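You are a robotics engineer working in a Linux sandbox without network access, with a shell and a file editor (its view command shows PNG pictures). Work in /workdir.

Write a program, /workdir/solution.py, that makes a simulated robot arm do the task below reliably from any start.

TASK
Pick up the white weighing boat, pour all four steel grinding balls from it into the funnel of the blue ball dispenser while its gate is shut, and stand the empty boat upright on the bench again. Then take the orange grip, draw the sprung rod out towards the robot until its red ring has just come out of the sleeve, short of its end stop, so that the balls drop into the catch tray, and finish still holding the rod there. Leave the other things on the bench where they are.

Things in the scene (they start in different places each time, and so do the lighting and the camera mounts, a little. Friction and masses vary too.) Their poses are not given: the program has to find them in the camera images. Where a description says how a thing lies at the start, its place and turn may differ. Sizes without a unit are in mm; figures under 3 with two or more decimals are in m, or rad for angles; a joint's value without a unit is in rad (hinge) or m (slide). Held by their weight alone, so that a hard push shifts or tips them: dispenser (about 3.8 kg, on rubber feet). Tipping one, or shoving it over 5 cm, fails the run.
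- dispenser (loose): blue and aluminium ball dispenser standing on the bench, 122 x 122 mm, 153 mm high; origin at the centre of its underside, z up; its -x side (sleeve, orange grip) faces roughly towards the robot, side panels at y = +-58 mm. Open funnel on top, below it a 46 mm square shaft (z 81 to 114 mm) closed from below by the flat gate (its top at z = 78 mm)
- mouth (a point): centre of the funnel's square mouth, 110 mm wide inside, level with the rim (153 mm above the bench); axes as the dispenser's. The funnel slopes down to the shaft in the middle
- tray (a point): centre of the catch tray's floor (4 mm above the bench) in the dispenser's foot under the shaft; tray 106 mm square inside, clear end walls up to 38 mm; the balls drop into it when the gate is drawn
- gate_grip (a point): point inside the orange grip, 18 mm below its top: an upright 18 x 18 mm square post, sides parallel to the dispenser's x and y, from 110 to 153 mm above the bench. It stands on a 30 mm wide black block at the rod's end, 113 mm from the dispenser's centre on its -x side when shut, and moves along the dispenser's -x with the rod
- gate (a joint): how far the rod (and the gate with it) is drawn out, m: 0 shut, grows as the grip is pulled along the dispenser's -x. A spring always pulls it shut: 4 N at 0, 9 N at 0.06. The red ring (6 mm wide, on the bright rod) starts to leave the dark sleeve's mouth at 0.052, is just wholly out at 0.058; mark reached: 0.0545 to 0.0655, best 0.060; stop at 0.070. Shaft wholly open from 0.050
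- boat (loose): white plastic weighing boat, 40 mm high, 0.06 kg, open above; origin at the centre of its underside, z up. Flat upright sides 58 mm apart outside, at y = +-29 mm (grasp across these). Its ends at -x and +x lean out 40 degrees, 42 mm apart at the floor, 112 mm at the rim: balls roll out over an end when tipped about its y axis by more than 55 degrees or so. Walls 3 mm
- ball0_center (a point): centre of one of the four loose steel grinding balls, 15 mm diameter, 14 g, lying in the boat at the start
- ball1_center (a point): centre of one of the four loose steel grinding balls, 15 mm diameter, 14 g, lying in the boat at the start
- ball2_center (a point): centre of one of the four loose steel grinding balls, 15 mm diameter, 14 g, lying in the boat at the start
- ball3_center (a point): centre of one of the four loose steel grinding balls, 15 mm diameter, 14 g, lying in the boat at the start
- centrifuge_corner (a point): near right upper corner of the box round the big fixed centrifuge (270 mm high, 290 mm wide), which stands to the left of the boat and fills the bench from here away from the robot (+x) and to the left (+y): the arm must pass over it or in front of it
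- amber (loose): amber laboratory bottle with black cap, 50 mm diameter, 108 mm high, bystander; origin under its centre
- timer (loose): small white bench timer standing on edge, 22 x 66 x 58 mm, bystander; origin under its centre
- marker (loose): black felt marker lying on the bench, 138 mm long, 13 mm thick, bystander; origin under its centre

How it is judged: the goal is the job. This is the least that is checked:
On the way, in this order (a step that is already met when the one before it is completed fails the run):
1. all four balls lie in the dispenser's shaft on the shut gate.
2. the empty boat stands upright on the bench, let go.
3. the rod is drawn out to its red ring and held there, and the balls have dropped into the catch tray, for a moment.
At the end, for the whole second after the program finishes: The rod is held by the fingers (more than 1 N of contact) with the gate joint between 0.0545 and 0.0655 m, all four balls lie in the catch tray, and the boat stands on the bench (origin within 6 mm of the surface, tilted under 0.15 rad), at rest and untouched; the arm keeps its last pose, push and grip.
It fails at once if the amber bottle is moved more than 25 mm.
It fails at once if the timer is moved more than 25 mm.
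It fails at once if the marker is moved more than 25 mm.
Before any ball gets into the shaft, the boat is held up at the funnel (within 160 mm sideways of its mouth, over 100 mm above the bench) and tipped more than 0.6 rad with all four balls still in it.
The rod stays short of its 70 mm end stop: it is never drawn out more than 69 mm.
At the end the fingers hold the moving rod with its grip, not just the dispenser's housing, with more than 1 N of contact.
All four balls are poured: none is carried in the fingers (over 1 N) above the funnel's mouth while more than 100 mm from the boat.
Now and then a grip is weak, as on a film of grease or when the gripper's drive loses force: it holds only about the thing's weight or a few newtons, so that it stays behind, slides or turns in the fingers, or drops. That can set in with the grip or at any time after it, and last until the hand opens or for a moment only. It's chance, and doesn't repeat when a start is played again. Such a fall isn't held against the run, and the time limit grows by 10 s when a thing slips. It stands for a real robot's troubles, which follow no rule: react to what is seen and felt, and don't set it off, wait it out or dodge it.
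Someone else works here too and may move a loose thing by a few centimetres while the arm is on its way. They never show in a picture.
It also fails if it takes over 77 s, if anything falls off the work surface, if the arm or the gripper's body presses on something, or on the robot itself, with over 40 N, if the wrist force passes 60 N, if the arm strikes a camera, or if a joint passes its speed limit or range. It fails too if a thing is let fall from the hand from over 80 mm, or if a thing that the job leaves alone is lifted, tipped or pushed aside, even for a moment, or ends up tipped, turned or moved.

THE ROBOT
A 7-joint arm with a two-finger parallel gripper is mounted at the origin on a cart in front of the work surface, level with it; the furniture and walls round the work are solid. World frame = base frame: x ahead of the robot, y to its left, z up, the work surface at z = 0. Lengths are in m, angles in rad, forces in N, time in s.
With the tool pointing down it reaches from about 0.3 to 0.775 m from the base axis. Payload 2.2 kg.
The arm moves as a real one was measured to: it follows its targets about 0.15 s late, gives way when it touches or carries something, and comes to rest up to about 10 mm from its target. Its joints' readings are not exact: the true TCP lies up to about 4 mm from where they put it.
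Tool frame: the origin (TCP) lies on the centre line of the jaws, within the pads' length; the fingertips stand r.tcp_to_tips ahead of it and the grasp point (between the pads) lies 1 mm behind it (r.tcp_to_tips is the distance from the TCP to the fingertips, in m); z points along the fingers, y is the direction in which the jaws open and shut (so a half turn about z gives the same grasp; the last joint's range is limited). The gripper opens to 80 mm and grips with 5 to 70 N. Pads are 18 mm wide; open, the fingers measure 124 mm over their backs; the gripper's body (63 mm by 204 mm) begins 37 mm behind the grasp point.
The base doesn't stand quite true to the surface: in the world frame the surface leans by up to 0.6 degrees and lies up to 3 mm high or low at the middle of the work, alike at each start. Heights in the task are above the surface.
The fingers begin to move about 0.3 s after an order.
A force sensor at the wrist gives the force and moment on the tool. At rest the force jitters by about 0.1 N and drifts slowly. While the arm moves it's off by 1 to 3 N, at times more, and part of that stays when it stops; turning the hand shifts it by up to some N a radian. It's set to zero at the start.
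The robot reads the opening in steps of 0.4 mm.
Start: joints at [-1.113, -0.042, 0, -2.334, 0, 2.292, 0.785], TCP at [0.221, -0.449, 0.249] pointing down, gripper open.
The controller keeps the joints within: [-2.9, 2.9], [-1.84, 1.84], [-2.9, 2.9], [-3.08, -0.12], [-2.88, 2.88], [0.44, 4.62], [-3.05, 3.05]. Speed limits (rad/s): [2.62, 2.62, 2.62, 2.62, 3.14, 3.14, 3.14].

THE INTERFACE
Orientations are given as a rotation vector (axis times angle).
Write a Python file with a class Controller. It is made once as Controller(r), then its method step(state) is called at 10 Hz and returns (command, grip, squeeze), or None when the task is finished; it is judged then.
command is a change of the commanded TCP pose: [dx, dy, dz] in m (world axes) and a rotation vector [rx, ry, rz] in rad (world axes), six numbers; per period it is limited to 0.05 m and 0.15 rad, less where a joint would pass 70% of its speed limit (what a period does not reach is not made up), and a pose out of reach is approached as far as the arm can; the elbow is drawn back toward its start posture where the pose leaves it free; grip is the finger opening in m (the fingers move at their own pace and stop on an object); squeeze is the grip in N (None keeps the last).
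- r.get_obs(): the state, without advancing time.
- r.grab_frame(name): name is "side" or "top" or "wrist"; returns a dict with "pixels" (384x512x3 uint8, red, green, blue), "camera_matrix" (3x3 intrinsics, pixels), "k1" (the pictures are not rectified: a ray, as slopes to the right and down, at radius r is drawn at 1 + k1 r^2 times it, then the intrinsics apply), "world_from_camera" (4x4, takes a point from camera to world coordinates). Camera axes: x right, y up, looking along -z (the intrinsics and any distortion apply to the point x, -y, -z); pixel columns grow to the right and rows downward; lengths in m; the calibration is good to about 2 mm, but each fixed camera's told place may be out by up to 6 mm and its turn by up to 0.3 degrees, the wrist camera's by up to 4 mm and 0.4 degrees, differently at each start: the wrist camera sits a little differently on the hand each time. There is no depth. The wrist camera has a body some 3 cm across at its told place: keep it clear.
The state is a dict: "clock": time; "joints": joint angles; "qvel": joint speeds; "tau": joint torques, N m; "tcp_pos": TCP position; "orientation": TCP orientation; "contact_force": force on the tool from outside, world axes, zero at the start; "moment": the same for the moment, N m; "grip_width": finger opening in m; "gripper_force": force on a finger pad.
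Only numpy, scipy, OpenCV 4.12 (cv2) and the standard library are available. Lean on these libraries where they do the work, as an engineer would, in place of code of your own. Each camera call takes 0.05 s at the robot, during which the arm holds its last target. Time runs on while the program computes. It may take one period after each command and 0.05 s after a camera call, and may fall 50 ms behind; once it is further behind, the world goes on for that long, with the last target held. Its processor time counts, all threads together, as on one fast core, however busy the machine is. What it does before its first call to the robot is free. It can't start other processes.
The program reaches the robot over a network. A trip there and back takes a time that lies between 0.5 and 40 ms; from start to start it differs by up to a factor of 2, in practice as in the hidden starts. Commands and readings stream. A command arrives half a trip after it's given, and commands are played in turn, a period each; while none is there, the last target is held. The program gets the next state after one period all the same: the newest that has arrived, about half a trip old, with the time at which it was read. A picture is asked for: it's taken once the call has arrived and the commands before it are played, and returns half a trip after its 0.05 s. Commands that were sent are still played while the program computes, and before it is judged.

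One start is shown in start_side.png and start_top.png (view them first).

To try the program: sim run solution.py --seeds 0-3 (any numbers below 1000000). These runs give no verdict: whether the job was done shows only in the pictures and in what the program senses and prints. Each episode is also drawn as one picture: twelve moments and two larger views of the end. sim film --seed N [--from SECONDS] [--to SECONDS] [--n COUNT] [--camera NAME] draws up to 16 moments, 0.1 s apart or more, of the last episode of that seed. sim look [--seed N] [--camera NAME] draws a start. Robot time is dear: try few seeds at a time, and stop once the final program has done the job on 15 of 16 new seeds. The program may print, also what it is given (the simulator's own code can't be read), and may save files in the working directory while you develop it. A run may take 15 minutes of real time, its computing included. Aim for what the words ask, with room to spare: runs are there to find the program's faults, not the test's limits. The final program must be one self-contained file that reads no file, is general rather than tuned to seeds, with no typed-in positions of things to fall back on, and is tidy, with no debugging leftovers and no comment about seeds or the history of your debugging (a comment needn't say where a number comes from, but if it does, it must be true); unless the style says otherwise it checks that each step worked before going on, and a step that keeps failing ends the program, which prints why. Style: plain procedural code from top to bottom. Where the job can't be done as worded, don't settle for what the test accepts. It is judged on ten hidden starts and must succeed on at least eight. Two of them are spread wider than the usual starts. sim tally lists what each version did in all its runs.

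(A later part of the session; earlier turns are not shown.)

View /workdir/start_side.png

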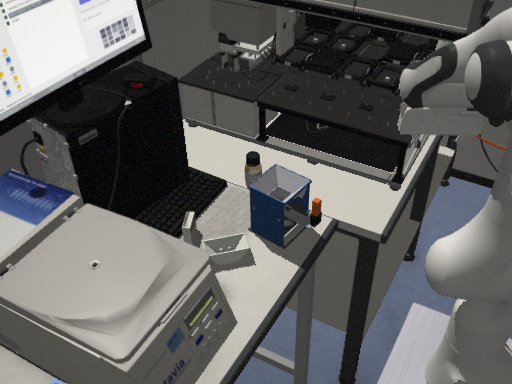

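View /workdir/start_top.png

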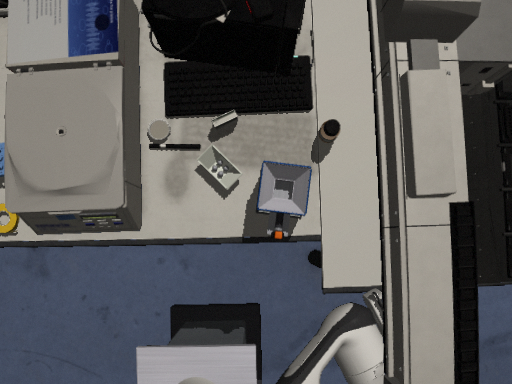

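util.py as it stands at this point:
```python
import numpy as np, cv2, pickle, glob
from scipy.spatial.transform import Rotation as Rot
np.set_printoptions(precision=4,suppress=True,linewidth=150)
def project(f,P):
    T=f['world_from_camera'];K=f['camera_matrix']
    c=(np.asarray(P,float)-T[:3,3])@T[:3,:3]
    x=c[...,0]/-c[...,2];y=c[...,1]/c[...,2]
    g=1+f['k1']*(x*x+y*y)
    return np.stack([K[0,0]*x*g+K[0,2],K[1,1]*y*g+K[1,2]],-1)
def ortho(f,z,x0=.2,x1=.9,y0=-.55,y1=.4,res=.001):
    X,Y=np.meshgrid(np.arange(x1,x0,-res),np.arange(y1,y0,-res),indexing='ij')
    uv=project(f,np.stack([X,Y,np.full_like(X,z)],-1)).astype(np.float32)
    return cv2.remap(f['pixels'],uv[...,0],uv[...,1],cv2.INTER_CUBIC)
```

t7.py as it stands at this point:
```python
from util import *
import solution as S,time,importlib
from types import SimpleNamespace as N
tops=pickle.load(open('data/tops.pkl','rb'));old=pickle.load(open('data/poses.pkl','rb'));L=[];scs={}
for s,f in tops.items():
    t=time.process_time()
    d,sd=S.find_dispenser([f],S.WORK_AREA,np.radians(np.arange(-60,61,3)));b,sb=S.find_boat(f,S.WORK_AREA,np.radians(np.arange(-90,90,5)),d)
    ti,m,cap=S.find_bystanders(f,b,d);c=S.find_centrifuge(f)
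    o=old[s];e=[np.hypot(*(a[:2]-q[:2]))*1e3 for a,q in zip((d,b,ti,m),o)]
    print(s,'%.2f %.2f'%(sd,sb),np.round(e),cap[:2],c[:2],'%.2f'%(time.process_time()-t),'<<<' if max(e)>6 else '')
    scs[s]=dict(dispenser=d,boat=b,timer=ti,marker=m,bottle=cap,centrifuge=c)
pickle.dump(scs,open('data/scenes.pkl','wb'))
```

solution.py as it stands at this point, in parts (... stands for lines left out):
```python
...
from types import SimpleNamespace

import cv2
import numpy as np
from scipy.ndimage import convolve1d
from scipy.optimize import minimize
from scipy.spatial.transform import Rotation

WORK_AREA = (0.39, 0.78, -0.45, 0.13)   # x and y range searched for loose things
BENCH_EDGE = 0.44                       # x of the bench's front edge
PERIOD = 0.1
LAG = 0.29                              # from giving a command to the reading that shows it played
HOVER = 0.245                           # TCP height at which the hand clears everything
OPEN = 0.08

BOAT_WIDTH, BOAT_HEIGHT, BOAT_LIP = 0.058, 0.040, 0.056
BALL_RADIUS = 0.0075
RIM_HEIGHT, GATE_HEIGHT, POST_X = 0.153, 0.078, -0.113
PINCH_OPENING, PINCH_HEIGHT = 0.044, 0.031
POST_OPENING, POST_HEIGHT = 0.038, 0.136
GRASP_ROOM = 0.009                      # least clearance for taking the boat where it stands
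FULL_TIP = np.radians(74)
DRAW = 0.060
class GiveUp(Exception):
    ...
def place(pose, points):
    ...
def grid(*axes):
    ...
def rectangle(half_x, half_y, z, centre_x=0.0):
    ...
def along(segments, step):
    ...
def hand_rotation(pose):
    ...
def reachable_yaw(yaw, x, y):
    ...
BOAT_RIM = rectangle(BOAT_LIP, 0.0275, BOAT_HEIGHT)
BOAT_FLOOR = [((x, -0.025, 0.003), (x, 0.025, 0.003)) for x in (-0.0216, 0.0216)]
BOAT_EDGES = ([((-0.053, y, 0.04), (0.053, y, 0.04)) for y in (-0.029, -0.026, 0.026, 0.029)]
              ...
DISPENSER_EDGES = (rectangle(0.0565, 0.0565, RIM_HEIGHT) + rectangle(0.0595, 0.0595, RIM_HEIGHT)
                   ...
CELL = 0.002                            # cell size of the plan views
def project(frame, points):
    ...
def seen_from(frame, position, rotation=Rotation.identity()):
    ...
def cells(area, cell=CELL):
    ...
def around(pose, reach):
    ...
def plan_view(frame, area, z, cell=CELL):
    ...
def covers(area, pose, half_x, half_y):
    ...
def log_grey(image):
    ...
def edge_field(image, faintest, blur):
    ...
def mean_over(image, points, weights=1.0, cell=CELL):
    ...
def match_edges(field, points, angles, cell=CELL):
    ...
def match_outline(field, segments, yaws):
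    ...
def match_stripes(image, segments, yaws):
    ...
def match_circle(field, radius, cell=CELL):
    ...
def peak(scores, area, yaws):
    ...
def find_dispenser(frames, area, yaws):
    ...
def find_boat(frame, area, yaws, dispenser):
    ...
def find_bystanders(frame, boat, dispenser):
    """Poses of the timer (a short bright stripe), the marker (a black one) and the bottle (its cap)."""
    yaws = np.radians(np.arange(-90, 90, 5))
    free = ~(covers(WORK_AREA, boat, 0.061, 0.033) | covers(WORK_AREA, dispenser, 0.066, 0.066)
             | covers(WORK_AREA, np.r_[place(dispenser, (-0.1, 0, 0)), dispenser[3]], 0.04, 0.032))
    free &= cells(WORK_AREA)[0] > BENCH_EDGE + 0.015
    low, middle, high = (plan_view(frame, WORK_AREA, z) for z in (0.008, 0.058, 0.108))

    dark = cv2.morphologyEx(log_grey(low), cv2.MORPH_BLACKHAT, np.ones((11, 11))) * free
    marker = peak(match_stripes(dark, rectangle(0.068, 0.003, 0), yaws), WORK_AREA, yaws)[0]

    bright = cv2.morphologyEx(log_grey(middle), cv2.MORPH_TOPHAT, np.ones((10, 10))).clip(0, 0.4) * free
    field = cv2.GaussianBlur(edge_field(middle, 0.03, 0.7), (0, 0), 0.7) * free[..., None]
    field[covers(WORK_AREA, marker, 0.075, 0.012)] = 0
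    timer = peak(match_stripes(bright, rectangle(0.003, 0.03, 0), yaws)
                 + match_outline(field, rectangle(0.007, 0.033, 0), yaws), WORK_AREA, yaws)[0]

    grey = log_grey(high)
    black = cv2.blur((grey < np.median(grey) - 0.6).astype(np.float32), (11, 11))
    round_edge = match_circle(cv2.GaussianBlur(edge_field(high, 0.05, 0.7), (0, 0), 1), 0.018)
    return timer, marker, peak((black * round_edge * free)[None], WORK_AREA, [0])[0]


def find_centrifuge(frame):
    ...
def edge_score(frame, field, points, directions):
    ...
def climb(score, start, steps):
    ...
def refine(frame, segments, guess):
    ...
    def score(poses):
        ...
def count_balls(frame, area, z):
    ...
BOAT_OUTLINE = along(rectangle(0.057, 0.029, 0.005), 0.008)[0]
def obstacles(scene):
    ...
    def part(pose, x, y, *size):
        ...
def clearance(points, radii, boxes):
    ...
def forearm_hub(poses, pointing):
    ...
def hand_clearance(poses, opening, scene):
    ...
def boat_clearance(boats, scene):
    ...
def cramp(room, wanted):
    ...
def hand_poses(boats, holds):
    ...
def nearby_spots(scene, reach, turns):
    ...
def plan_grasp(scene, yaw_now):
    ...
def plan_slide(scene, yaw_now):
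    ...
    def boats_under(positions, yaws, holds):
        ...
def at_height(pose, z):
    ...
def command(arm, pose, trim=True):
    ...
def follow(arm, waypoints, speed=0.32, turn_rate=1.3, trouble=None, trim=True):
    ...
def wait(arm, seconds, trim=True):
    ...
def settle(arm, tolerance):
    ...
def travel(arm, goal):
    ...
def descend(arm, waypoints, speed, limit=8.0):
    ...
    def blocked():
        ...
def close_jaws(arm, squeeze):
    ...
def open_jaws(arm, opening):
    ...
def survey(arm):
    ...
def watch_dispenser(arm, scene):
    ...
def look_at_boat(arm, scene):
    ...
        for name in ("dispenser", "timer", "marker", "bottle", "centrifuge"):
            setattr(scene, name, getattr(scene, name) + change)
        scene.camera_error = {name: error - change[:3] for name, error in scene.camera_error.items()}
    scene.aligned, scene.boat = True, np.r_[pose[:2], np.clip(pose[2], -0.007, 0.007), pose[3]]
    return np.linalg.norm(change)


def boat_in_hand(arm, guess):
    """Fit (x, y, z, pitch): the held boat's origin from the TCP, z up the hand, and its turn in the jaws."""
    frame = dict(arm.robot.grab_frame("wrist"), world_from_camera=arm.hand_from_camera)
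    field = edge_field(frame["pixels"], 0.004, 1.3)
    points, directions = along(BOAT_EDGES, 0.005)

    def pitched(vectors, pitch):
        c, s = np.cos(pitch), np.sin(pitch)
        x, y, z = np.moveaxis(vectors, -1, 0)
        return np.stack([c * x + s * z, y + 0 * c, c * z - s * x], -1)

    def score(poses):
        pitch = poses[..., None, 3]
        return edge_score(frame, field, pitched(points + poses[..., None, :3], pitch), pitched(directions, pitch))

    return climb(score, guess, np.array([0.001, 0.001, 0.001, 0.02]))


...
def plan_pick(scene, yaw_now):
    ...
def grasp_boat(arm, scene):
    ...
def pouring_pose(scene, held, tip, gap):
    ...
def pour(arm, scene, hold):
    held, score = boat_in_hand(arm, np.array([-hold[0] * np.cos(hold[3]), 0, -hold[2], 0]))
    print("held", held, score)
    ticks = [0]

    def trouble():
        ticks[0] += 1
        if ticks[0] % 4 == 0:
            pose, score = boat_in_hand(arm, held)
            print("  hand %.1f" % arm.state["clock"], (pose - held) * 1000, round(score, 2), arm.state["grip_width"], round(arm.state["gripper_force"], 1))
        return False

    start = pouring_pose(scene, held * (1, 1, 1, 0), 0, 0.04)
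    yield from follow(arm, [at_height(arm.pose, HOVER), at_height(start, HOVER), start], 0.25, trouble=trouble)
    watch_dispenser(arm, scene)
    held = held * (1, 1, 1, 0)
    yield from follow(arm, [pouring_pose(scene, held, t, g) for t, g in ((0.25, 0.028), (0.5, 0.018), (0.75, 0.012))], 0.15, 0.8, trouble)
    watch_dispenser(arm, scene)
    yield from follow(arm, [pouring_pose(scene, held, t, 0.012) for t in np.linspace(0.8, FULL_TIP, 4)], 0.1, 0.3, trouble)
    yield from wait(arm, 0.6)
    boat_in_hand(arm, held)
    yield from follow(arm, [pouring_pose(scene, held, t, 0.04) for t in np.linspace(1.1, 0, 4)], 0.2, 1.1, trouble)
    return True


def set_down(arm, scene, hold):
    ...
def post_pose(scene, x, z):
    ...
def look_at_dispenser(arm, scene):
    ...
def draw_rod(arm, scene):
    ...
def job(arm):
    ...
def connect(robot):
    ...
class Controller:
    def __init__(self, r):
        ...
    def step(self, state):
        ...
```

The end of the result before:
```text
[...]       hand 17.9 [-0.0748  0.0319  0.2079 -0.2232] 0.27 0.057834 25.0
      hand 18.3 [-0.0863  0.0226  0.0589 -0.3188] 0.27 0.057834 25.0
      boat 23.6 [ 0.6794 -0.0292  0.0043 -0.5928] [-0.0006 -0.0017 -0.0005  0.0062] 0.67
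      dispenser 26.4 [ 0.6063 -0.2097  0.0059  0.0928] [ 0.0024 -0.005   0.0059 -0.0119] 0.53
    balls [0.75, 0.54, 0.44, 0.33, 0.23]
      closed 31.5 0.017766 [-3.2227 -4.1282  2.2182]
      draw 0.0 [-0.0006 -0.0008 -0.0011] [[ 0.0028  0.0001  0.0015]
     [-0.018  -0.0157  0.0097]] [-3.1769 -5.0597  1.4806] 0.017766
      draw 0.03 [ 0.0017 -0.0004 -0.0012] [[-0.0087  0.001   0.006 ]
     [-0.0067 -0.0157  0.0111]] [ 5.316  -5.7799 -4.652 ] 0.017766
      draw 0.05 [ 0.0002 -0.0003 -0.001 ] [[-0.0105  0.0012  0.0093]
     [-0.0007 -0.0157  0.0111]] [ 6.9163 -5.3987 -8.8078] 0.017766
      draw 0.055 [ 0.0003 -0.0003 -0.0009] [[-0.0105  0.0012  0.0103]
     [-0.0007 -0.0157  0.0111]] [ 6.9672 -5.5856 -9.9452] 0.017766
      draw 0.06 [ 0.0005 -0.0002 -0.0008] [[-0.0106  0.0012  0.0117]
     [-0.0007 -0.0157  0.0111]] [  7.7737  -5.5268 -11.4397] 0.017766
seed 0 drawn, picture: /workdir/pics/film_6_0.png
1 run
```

```bash
cd /workdir; cat > show.py <<'E'
from util import *
import sys
log,fr=pickle.load(open('data/run_%s.pkl'%sys.argv[1],'rb'))
t0,t1=float(sys.argv[2]),float(sys.argv[3]);cam=sys.argv[4] if len(sys.argv)>4 else 'wrist';k=int(sys.argv[5]) if len(sys.argv)>5 else 1
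L=[]
for t,c,f,s in fr:
    if c==cam and t0<=s['clock']<=t1:
        im=f['pixels'][...,::-1].copy();cv2.putText(im,'%s %.1f'%(t,s['clock']),(5,20),0,.6,(0,255,0),2);L.append(im)
L=L[::k][:16]
while len(L)%4:L.append(L[0]*0)
cv2.imwrite('m.png',np.vstack([np.hstack(L[i:i+4]) for i in range(0,len(L),4)]))
E
python show.py 0 8 19 wrist 2; cp m.png m1.png; python show.py 0 20 50
```

View /workdir/pics/film_6_0.png

View /workdir/m1.png

View /workdir/m.png

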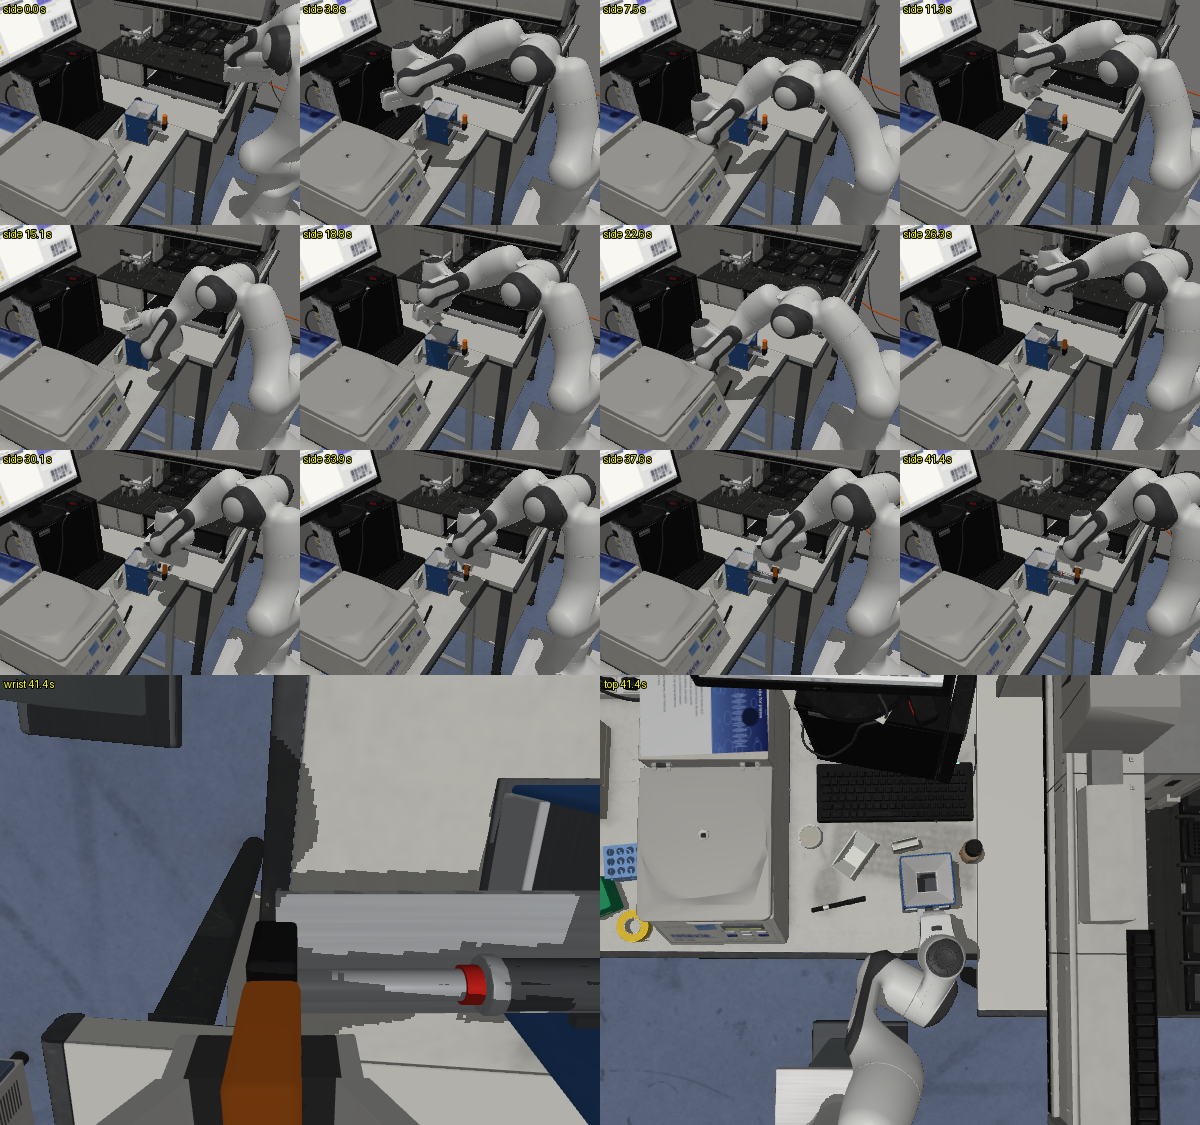

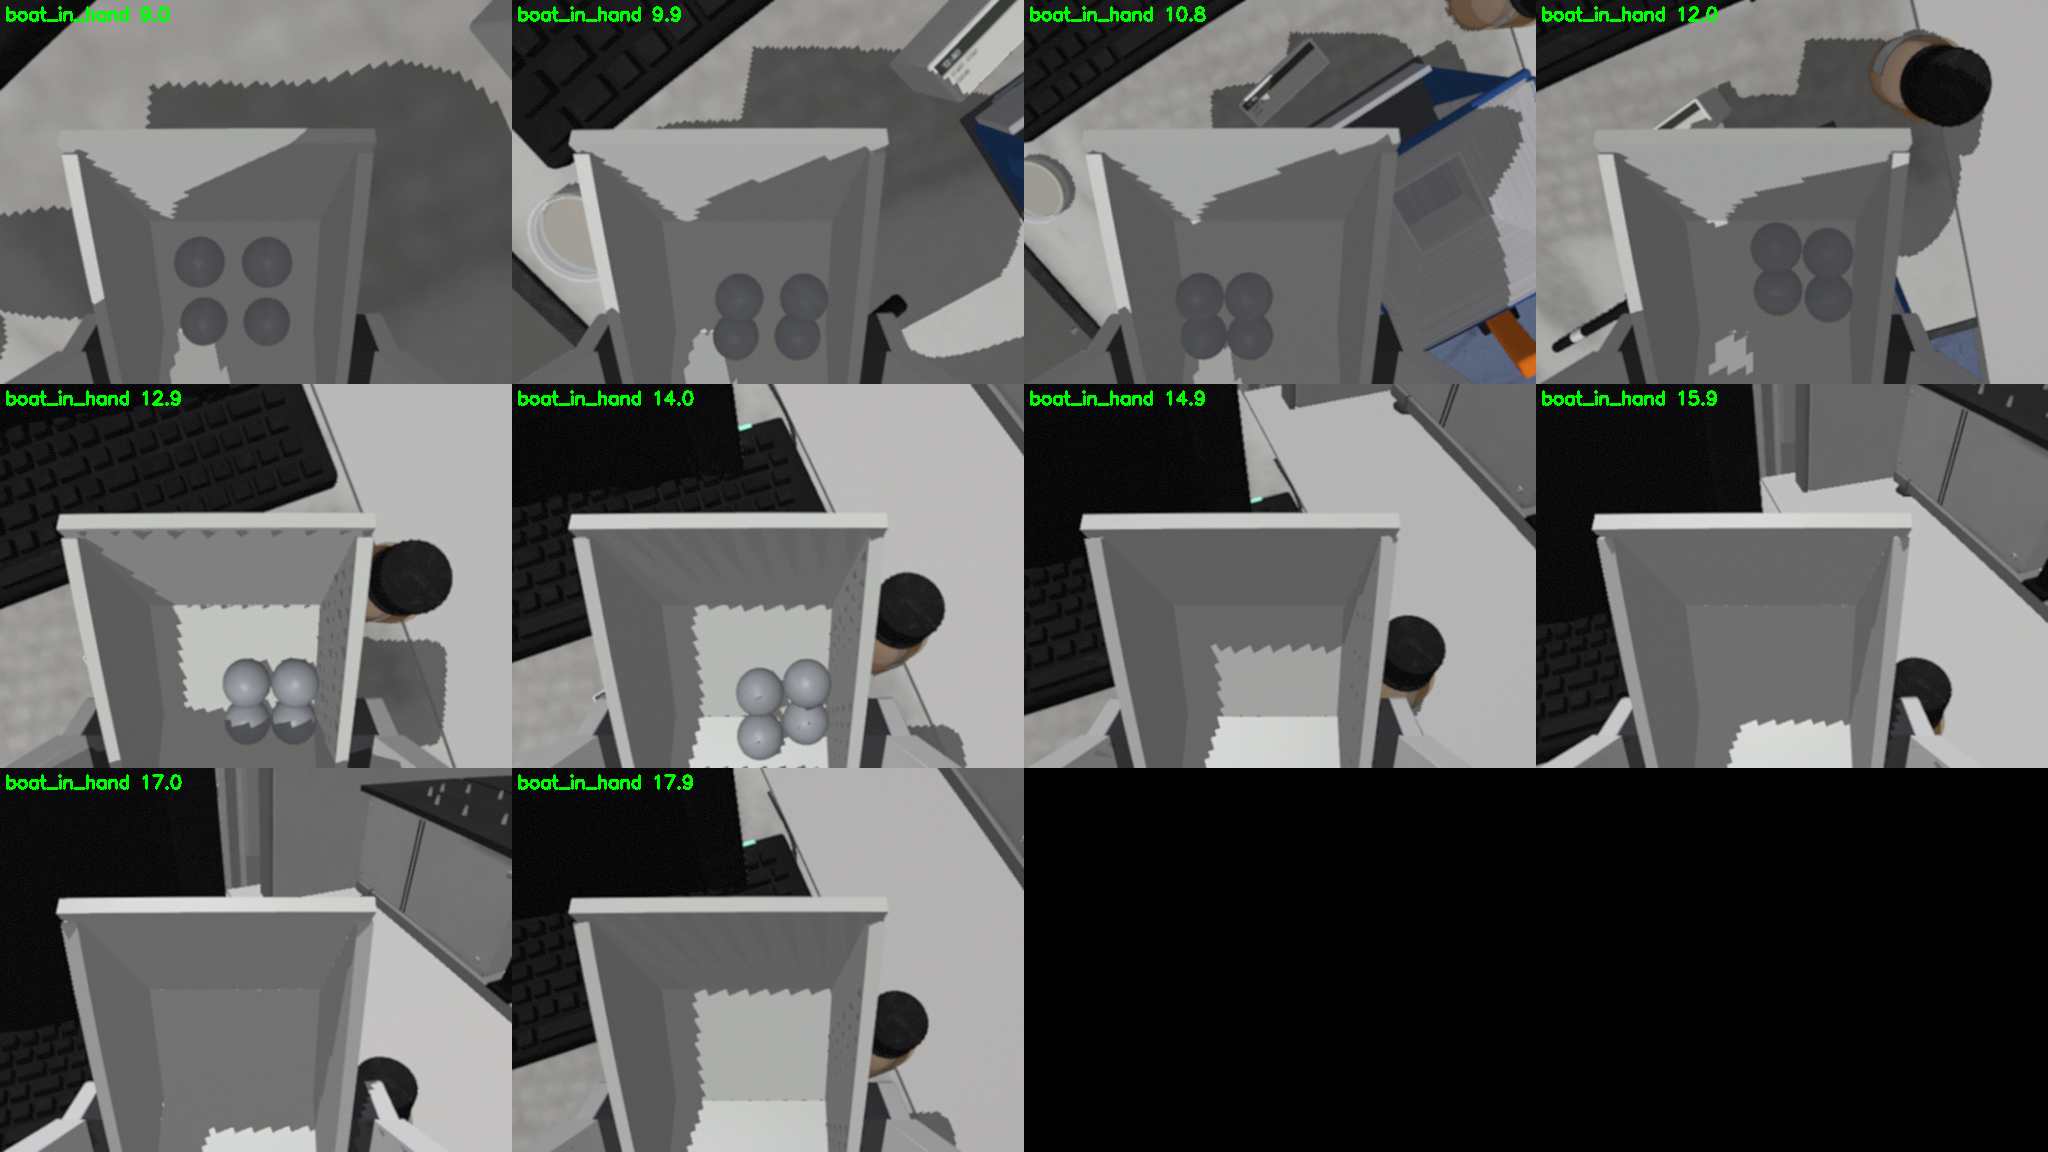

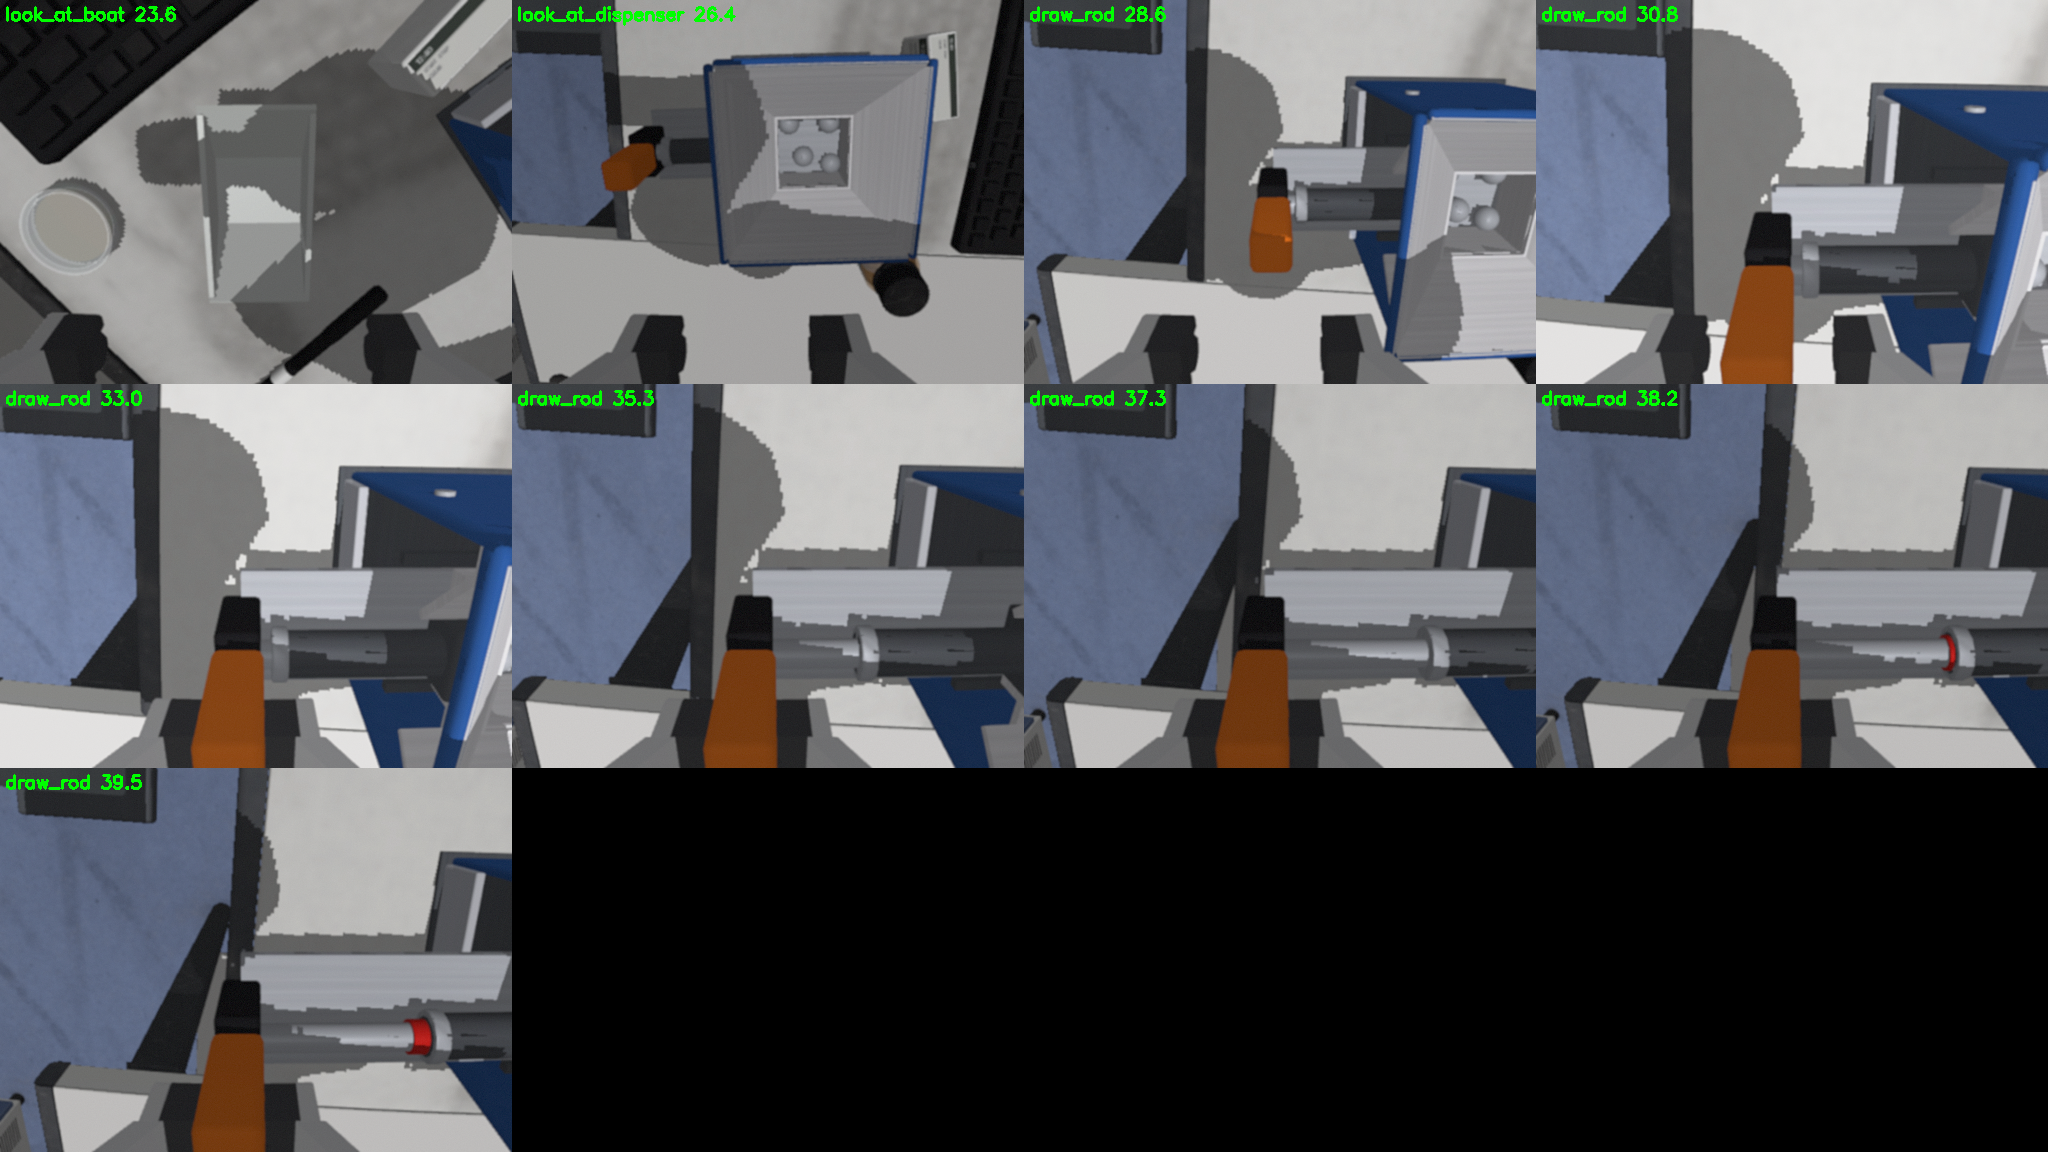

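```bash
cd /workdir; python - <<'E'
s=open('solution.py').read()
s=s.replace('WORK_AREA = (0.39, 0.78,','WORK_AREA = (0.39, 0.81,').replace("BENCH_EDGE = 0.44                       # x of the bench's front edge","BENCH_EDGE, BENCH_BACK = 0.44, 0.765    # x of the bench's front edge and of the end of its free part")
s=s.replace("    free &= cells(WORK_AREA)[0] > BENCH_EDGE + 0.015\n","    x = cells(WORK_AREA)[0]\n    free &= (x > BENCH_EDGE + 0.015) & (x < BENCH_BACK)\n")
s=s.replace("field = cv2.GaussianBlur(edge_field(middle, 0.03, 0.7), (0, 0), 0.7) * free[..., None]","field = cv2.GaussianBlur(edge_field(middle, 0.03, 0.7), (0, 0), 0.7) * free[..., None]")
s=s.replace("np.ones((10, 10))).clip(0, 0.4) * free\n","np.ones((10, 10))).clip(0, 0.4) * free\n    bright[covers(WORK_AREA, marker, 0.075, 0.012)] = 0\n")
open('solution.py','w').write(s)
E
cat > chk.sh <<'E'
OMP_NUM_THREADS=1 python t7.py | python -c "
import sys,re
for l in sys.stdin:
    v=[float(x) for x in re.findall(r'-?\d+\.?\d*',l)]
    if max(v[3:7])>9 or v[7]<.64 or v[8]>-.24: print(l,end='')"
E
sh chk.sh; python - <<'E'
from util import *
import solution as S
sc=pickle.load(open('data/scenes.pkl','rb'));print([ (k,sc[k]['timer']) for k in (1,3,64)])
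log,fr=pickle.load(open('data/run_0.pkl','rb'))
f0,s0=fr[0][2],fr[0][3];up=Rot.from_rotvec(s0['orientation'])*Rot.from_rotvec([np.pi,0,0])
cam=S.seen_from(f0,s0['tcp_pos'],up)['world_from_camera'];print(cam)
f=[x for x in fr if x[0]=='boat_in_hand'][-3][2];f=dict(f,world_from_camera=cam)
im=cv2.resize(f['pixels'][...,::-1],None,fx=3,fy=3,interpolation=cv2.INTER_CUBIC)
for u in S.project(f,S.along(S.BOAT_EDGES,.002)[0]+[.0075,.0012,-.0229]): cv2.circle(im,(int(u[0]*3+1),int(u[1]*3+1)),2,(0,0,255),-1)
cv2.imwrite('m.png',im)
for st,p,tr,o in log:
    if 5.5<st['clock']<9.5 or 19<st['clock']<23: print('%.1f'%st['clock'],p[:4],(st['tcp_pos']-p[:3])*1e3,tr[0]*1e3,st['contact_force'].round(1),st['grip_width'],round(st['gripper_force'],1))
E
```

View /workdir/m.png

```text
1 1.03 0.73 [ 2.  0. 70.  0.] [ 0.724 -0.334] [0.462 0.132] 1.10 <<<
64 1.07 0.67 [  0.   0. 162.   0.] [ 0.726 -0.336] [0.46  0.134] 1.08 <<<
74 1.16 0.67 [0. 2. 4. 0.] [ 0.632 -0.312] [0.46  0.134] 1.00 
[(1, array([ 0.75  , -0.068 ,  0.    ,  0.0873])), (3, array([ 0.594 , -0.044 ,  0.    ,  0.6981])), (64, array([ 0.756, -0.214,  0.   ,  0.   ]))]
[[ 0.0007  0.9329  0.3601  0.0784]
 [-1.      0.0007  0.0003 -0.0104]
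 [ 0.     -0.3601  0.9329  0.084 ]
 [ 0.      0.      0.      1.    ]]
5.6 [ 0.6733 -0.0222  0.13   -0.599 ] [-7.7488 -0.1427 23.7063] [2.8443 1.9565 2.4805] [-1.1  0.2  0.4] 0.080136 0.0
5.7 [ 0.6733 -0.0222  0.13   -0.599 ] [-5.923  -0.4779  7.2245] [4.0943 1.9787 2.4805] [-0.6  0.4 -1. ] 0.080136 0.0
5.8 [ 0.6733 -0.0223  0.128  -0.599 ] [-3.7163 -0.515   2.3598] [4.133  1.9787 2.3057] [-0.9 -0.6 -0.9] 0.080136 0.0
6.2 [ 0.6733 -0.0224  0.123  -0.599 ] [-0.5847  0.1537  8.0806] [4.174  1.9787 2.1715] [-1.3  0.4 -0.2] 0.080136 0.0
6.3 [ 0.6733 -0.0226  0.115  -0.599 ] [-0.6376  0.1859 15.9879] [4.2242 1.9787 2.1715] [-1.1 -0.1 -0.1] 0.080136 0.0
6.4 [ 0.6733 -0.0228  0.104  -0.599 ] [-0.936   0.0527 26.1667] [4.3461 2.0166 2.1715] [-1.4  0.1  0.2] 0.080136 0.0
6.5 [ 0.6733 -0.0229  0.091  -0.599 ] [-1.7052  0.1273 34.7832] [4.6605 2.0331 2.1715] [-1.9 -0.7  0.8] 0.080136 0.0
6.6 [ 0.6733 -0.023   0.078  -0.599 ] [-2.4886  0.2116 38.454 ] [5.1744 2.0331 2.1715] [-0.8 -0.5  0.9] 0.080136 0.0
6.7 [ 0.6733 -0.023   0.065  -0.599 ] [-3.1281  0.1908 38.3262] [5.8528 2.0331 2.1715] [-1.1 -0.3  0.7] 0.080136 0.0
6.8 [ 0.6733 -0.023   0.0523 -0.599 ] [-3.8759  0.1199 36.4594] [6.7211 2.0331 2.1715] [-0.5 -0.6  0.8] 0.080136 0.0
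6.9 [ 0.6733 -0.023   0.0417 -0.599 ] [-4.6341  0.1205 33.1646] [7.7797 2.0331 2.1715] [-1.3  0.3  0.3] 0.080136 0.0
7.0 [ 0.6733 -0.023   0.0341 -0.599 ] [-4.6977  0.1677 28.3975] [8.8541 2.0331 2.1715] [-1.3 -0.5  0.4] 0.080136 0.0
7.1 [ 0.6733 -0.023   0.0295 -0.599 ] [-3.9256  0.2145 22.0026] [9.7355 2.0331 2.1715] [-1.5  0.5  1.3] 0.080136 0.0
7.2 [ 0.6733 -0.023   0.0278 -0.599 ] [-2.6165  0.2428 14.5463] [10.2896  2.0331  2.1715] [-1.   0.5 -1. ] 0.080136 0.0
7.3 [ 0.6733 -0.023   0.0278 -0.599 ] [-0.9852  0.2404  8.0903] [10.4359  2.0331  2.1715] [-0.3 -0.5 -0.3] 0.080136 0.0
7.4 [ 0.6733 -0.023   0.0278 -0.599 ] [0.6331 0.2043 4.7866] [10.3777  2.0331  2.1715] [-1.5  0.5 -0.6] 0.080136 0.0
7.5 [ 0.6733 -0.023   0.0278 -0.599 ] [2.0451 0.2461 4.2784] [9.9664 2.0331 1.8276] [-0.8  0.7 -0.2] 0.080136 0.0
7.6 [ 0.6733 -0.023   0.0278 -0.599 ] [2.9401 0.2863 4.8968] [9.3314 2.0331 0.7649] [-1.1  0.1  0.1] 0.080136 0.0
7.7 [ 0.6733 -0.023   0.0278 -0.599 ] [3.1024 0.3345 4.9739] [ 8.6558  2.0331 -0.3786] [-1.2  0.2 -0. ] 0.080136 0.0
7.8 [ 0.6733 -0.023   0.0278 -0.599 ] [2.9537 0.3165 4.6659] [ 8.0174  2.0331 -1.4451] [-0.9  0.1  0.2] 0.080136 0.0
7.9 [ 0.6733 -0.023   0.0278 -0.599 ] [2.5608 0.2846 3.8007] [ 7.4772  2.0331 -2.2952] [-1.2  0.4  0.4] 0.080136 0.0
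8.0 [ 0.6733 -0.023   0.0278 -0.599 ] [1.9606 0.3178 2.4809] [ 7.087   2.0331 -2.8154] [-1.4  0.2 -0.2] 0.080136 0.0
8.1 [ 0.6733 -0.023   0.0278 -0.599 ] [1.4065 0.3141 1.2701] [ 6.8354  2.0331 -3.033 ] [-1.4 -0.1  0.2] 0.080136 0.0
8.2 [ 0.6733 -0.023   0.0278 -0.599 ] [1.0889 0.3031 0.4977] [ 6.8354  2.0331 -3.033 ] [-1.2  0.1  0.3] 0.080136 0.0
8.3 [ 0.6733 -0.023   0.0278 -0.599 ] [1.0063 0.3161 0.183 ] [ 6.8354  2.0331 -3.033 ] [-1.4  0.1  0.5] 0.080136 0.0
8.4 [ 0.6733 -0.023   0.0278 -0.599 ] [1.0088 0.322  0.131 ] [ 6.8354  2.0331 -3.033 ] [-1.5  0.1  0.1] 0.080136 0.0
8.5 [ 0.6733 -0.023   0.0278 -0.599 ] [1.0175 0.3264 0.098 ] [ 6.8354  2.0331 -3.033 ] [-1.1  0.   0.2] 0.080136 0.0
8.6 [ 0.6733 -0.023   0.0278 -0.599 ] [1.0087 0.3535 0.041 ] [ 6.8354  2.0331 -3.033 ] [-1.4 -0.2  0.1] 0.074466 0.0
8.7 [ 0.6733 -0.023   0.0278 -0.599 ] [1.0151 0.3445 0.0217] [ 6.8354  2.0331 -3.033 ] [-1.3 -0.2  0.2] 0.065016 0.0
8.8 [ 0.6733 -0.023   0.0278 -0.599 ] [ 1.0151  0.3657 -0.0117] [ 6.8354  2.0331 -3.033 ] [-1.3  0.1  0.8] 0.057834 25.0
8.9 [ 0.6733 -0.023   0.0316 -0.599 ] [ 1.006   0.3677 -3.8862] [ 6.6862  2.0331 -3.033 ] [-1.7 -0.1  1.9] 0.057834 25.0
9.1 [ 0.6733 -0.023   0.0413 -0.599 ] [  1.011    0.3691 -13.5149] [ 6.5335  2.0331 -3.033 ] [-2.6  0.2  3.4] 0.057834 25.0
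9.2 [ 0.6733 -0.023   0.0566 -0.599 ] [  1.2114   0.3535 -28.7736] [ 6.3306  2.0331 -3.033 ] [-1.3 -0.2 -1. ] 0.057834 25.0
9.3 [ 0.6733 -0.023   0.0778 -0.599 ] [  2.6296   0.3649 -48.405 ] [ 5.7732  2.0331 -3.033 ] [-1.5 -0.3 -2.5] 0.057834 25.0
9.4 [ 0.6733 -0.023   0.1028 -0.599 ] [  6.5894   0.1707 -65.5703] [ 4.5232  2.0331 -3.033 ] [-2.9 -0.2 -1.5] 0.057834 25.0
19.1 [ 0.6652 -0.1573  0.245  -0.4172] [  2.7286 -57.2261 -20.2961] [ 3.6471 -1.1989 -1.0479] [-2.9 -2.2 -1.6] 0.057834 25.0
19.2 [ 0.6671 -0.1253  0.245  -0.4605] [  4.7512 -72.7577 -15.1804] [ 2.3971 -1.4935  0.2021] [-2.3 -1.5  0.3] 0.057834 25.0
19.3 [ 0.6691 -0.0934  0.245  -0.5037] [  6.5579 -79.6796  -9.1661] [ 1.1471 -1.5474  1.4521] [-3.6 -1.5 -0.8] 0.057834 25.0
19.4 [ 0.6708 -0.0654  0.2411 -0.5416] [  7.9286 -75.9661  -0.1298] [-0.1029 -1.5474  2.6338] [-2.1 -1.6 -1.6] 0.057834 25.0
19.5 [ 0.6721 -0.0442  0.2303 -0.5703] [  7.6079 -62.3925  12.4207] [-1.3529 -1.4764  3.0841] [-2.7 -0.7 -1.2] 0.057834 25.0
19.6 [ 0.6729 -0.0304  0.2121 -0.5889] [  6.2235 -43.7652  29.5243] [-2.6029 -1.4197  3.2137] [-0.6  0.1  0.1] 0.057834 25.0
19.7 [ 0.6733 -0.024   0.1865 -0.5976] [  3.1758 -24.5325  49.5053] [-3.6721 -1.4197  2.9851] [-0.8  1.9 -1.6] 0.057834 25.0
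19.8 [ 0.6733 -0.023   0.1555 -0.599 ] [-3.6377 -8.4707 69.2881] [-3.0439 -2.1914  2.1911] [-1.4  1.4  0.5] 0.057834 25.0
19.9 [ 0.6733 -0.023   0.1248 -0.599 ] [-9.03    0.217  81.5721] [-1.7939 -3.2885  1.8264] [-3.2 -0.5 -0.4] 0.057834 25.0
20.0 [ 0.6733 -0.023   0.0996 -0.599 ] [-11.5325   1.5868  78.4734] [-0.5439 -3.5962  1.8264] [-1.4 -0.8  0.2] 0.057834 25.0
20.1 [ 0.6733 -0.023   0.0818 -0.599 ] [-12.0704  -1.3443  61.9307] [ 0.7061 -3.2724  1.8264] [-0.6  0.  -2.4] 0.057834 25.0
20.2 [ 0.6733 -0.023   0.0714 -0.599 ] [-11.201  -3.96   39.934] [ 1.9561 -2.3686  1.8264] [-1.4 -1.9 -0.5] 0.057834 25.0
20.3 [ 0.6733 -0.023   0.0678 -0.599 ] [-10.3258  -4.1757  19.2338] [ 3.2061 -1.4247  1.8264] [-0.6 -1.5 -2.4] 0.057834 25.0
20.4 [ 0.6733 -0.023   0.0669 -0.599 ] [-8.8741 -2.815   6.3927] [ 4.4561 -0.8209  1.8264] [-0.8 -0.2 -1.9] 0.057834 25.0
20.5 [ 0.6733 -0.023   0.0646 -0.599 ] [-6.6047 -1.2496  4.0079] [ 5.7061 -0.6085  1.8264] [-1.5  0.1 -1.1] 0.057834 25.0
20.6 [ 0.6733 -0.023   0.0609 -0.599 ] [-4.5117 -0.3039  8.31  ] [ 6.734  -0.6085  1.8264] [-1.  -0.  -0.5] 0.057834 25.0
20.7 [ 0.6733 -0.023   0.0558 -0.599 ] [-3.003  -0.0658 14.5629] [ 7.3847 -0.6085  1.7789] [-0.7  0.1 -0.4] 0.057834 25.0
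20.8 [ 0.6733 -0.023   0.0498 -0.599 ] [-2.7072 -0.2867 19.1089] [ 7.9615 -0.6085  1.7704] [-1.7 -0.4 -0. ] 0.057834 25.0
20.9 [ 0.6733 -0.023   0.0438 -0.599 ] [-2.7945 -0.5639 20.7318] [ 8.5602 -0.5676  1.7704] [-0.7 -0.6 -0.1] 0.057834 25.0
21.0 [ 0.6733 -0.023   0.0381 -0.599 ] [-2.609  -0.7117 20.1623] [ 9.1124 -0.4896  1.7704] [-0.4 -0.8 -1. ] 0.057834 25.0
21.1 [ 0.6733 -0.023   0.0335 -0.599 ] [-2.092  -0.7334 17.9916] [ 9.5354 -0.4063  1.7704] [-0.4 -0.4 -0.8] 0.057834 25.0
21.2 [ 0.6733 -0.023   0.0303 -0.599 ] [-1.3518 -0.7324 14.901 ] [ 9.7734 -0.3232  1.7704] [-1.1 -0.5 -0.4] 0.057834 25.0
21.3 [ 0.6733 -0.023   0.0284 -0.599 ] [-0.5803 -0.7192 11.376 ] [ 9.8184 -0.2434  1.7704] [-0.9  0.5 -0.3] 0.057834 25.0
21.4 [ 0.6733 -0.023   0.0278 -0.599 ] [ 0.1401 -0.7061  7.9209] [ 9.8184 -0.1668  1.7704] [-1.6  0.1 -0.3] 0.057834 25.0
21.5 [ 0.6733 -0.023   0.0278 -0.599 ] [ 0.7416 -0.7457  5.3389] [ 9.733  -0.0804  1.7596] [-1.3  0.  -0.5] 0.057834 25.0
21.6 [ 0.6733 -0.023   0.0278 -0.599 ] [ 1.2052 -0.7583  4.1981] [9.5318 0.0092 1.5045] [-1.1  0.4 -0.8] 0.057834 25.0
21.7 [ 0.6733 -0.023   0.0278 -0.599 ] [ 1.5186 -0.792   4.1381] [9.2521 0.1071 0.745 ] [-1.3 -0.  -0.8] 0.057834 25.0
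21.8 [ 0.6733 -0.023   0.0278 -0.599 ] [ 1.6881 -0.7926  4.2766] [ 8.9301  0.2053 -0.217 ] [-1.1  0.  -0.6] 0.057834 25.0
21.9 [ 0.6733 -0.023   0.0278 -0.599 ] [ 1.6099 -0.79    4.1102] [ 8.6276  0.3028 -1.1445] [-1.2 -0.2 -0.8] 0.057834 25.0
22.0 [ 0.6733 -0.023   0.0278 -0.599 ] [ 1.3572 -0.7984  3.4657] [ 8.3883  0.4024 -1.9109] [-1.3  0.1 -0.1] 0.057834 25.0
22.1 [ 0.6733 -0.023   0.0278 -0.599 ] [ 1.1142 -0.778   2.4216] [ 8.2098  0.4969 -2.4164] [-1.2 -0.2 -0.3] 0.057834 25.0
22.2 [ 0.6733 -0.023   0.0278 -0.599 ] [ 0.908  -0.763   1.2944] [ 8.2098  0.4969 -2.4164] [-1.4  0.1 -0.5] 0.057834 25.0
22.3 [ 0.6733 -0.023   0.0278 -0.599 ] [ 0.7906 -0.7304  0.483 ] [ 8.2098  0.4969 -2.4164] [-1.4  0.  -0.5] 0.057834 25.0
22.4 [ 0.6733 -0.023   0.0278 -0.599 ] [ 0.8071 -0.7636  0.2373] [ 8.2098  0.4969 -2.4164] [-0.9  0.3 -0.3] 0.057834 25.0
22.5 [ 0.6733 -0.023   0.0278 -0.599 ] [ 0.862  -0.7982  0.2531] [ 8.2098  0.4969 -2.4164] [-0.8  0.1 -0.4] 0.057834 25.0
22.6 [ 0.6733 -0.023   0.0278 -0.599 ] [ 0.9634 -0.8412  0.2798] [ 8.2098  0.4969 -2.4164] [-1.4  0.3  0.2] 0.063126 0.0
22.7 [ 0.6733 -0.023   0.0278 -0.599 ] [ 1.0133 -0.8866  0.3064] [ 8.2098  0.4969 -2.4164] [-1.2 -0.3 -0. ] 0.072576 0.0
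22.8 [ 0.6733 -0.023   0.0327 -0.599 ] [ 1.0307 -0.9319 -4.6154] [ 8.0521  0.6299 -2.4164] [-1.1 -0.1 -0.2] 0.079002 0.0
22.9 [ 0.6733 -0.023   0.045  -0.599 ] [  1.0439  -0.9475 -16.9208] [ 7.8911  0.7668 -2.4164] [-1.3  0.3  0.1] 0.07975800000000001 0.0
23.0 [ 0.6733 -0.023   0.0647 -0.599 ] [  1.8641  -0.9652 -35.9166] [ 7.5251  0.908  -2.4164] [-2.1  0.3 -0.7] 0.080136 0.0
```

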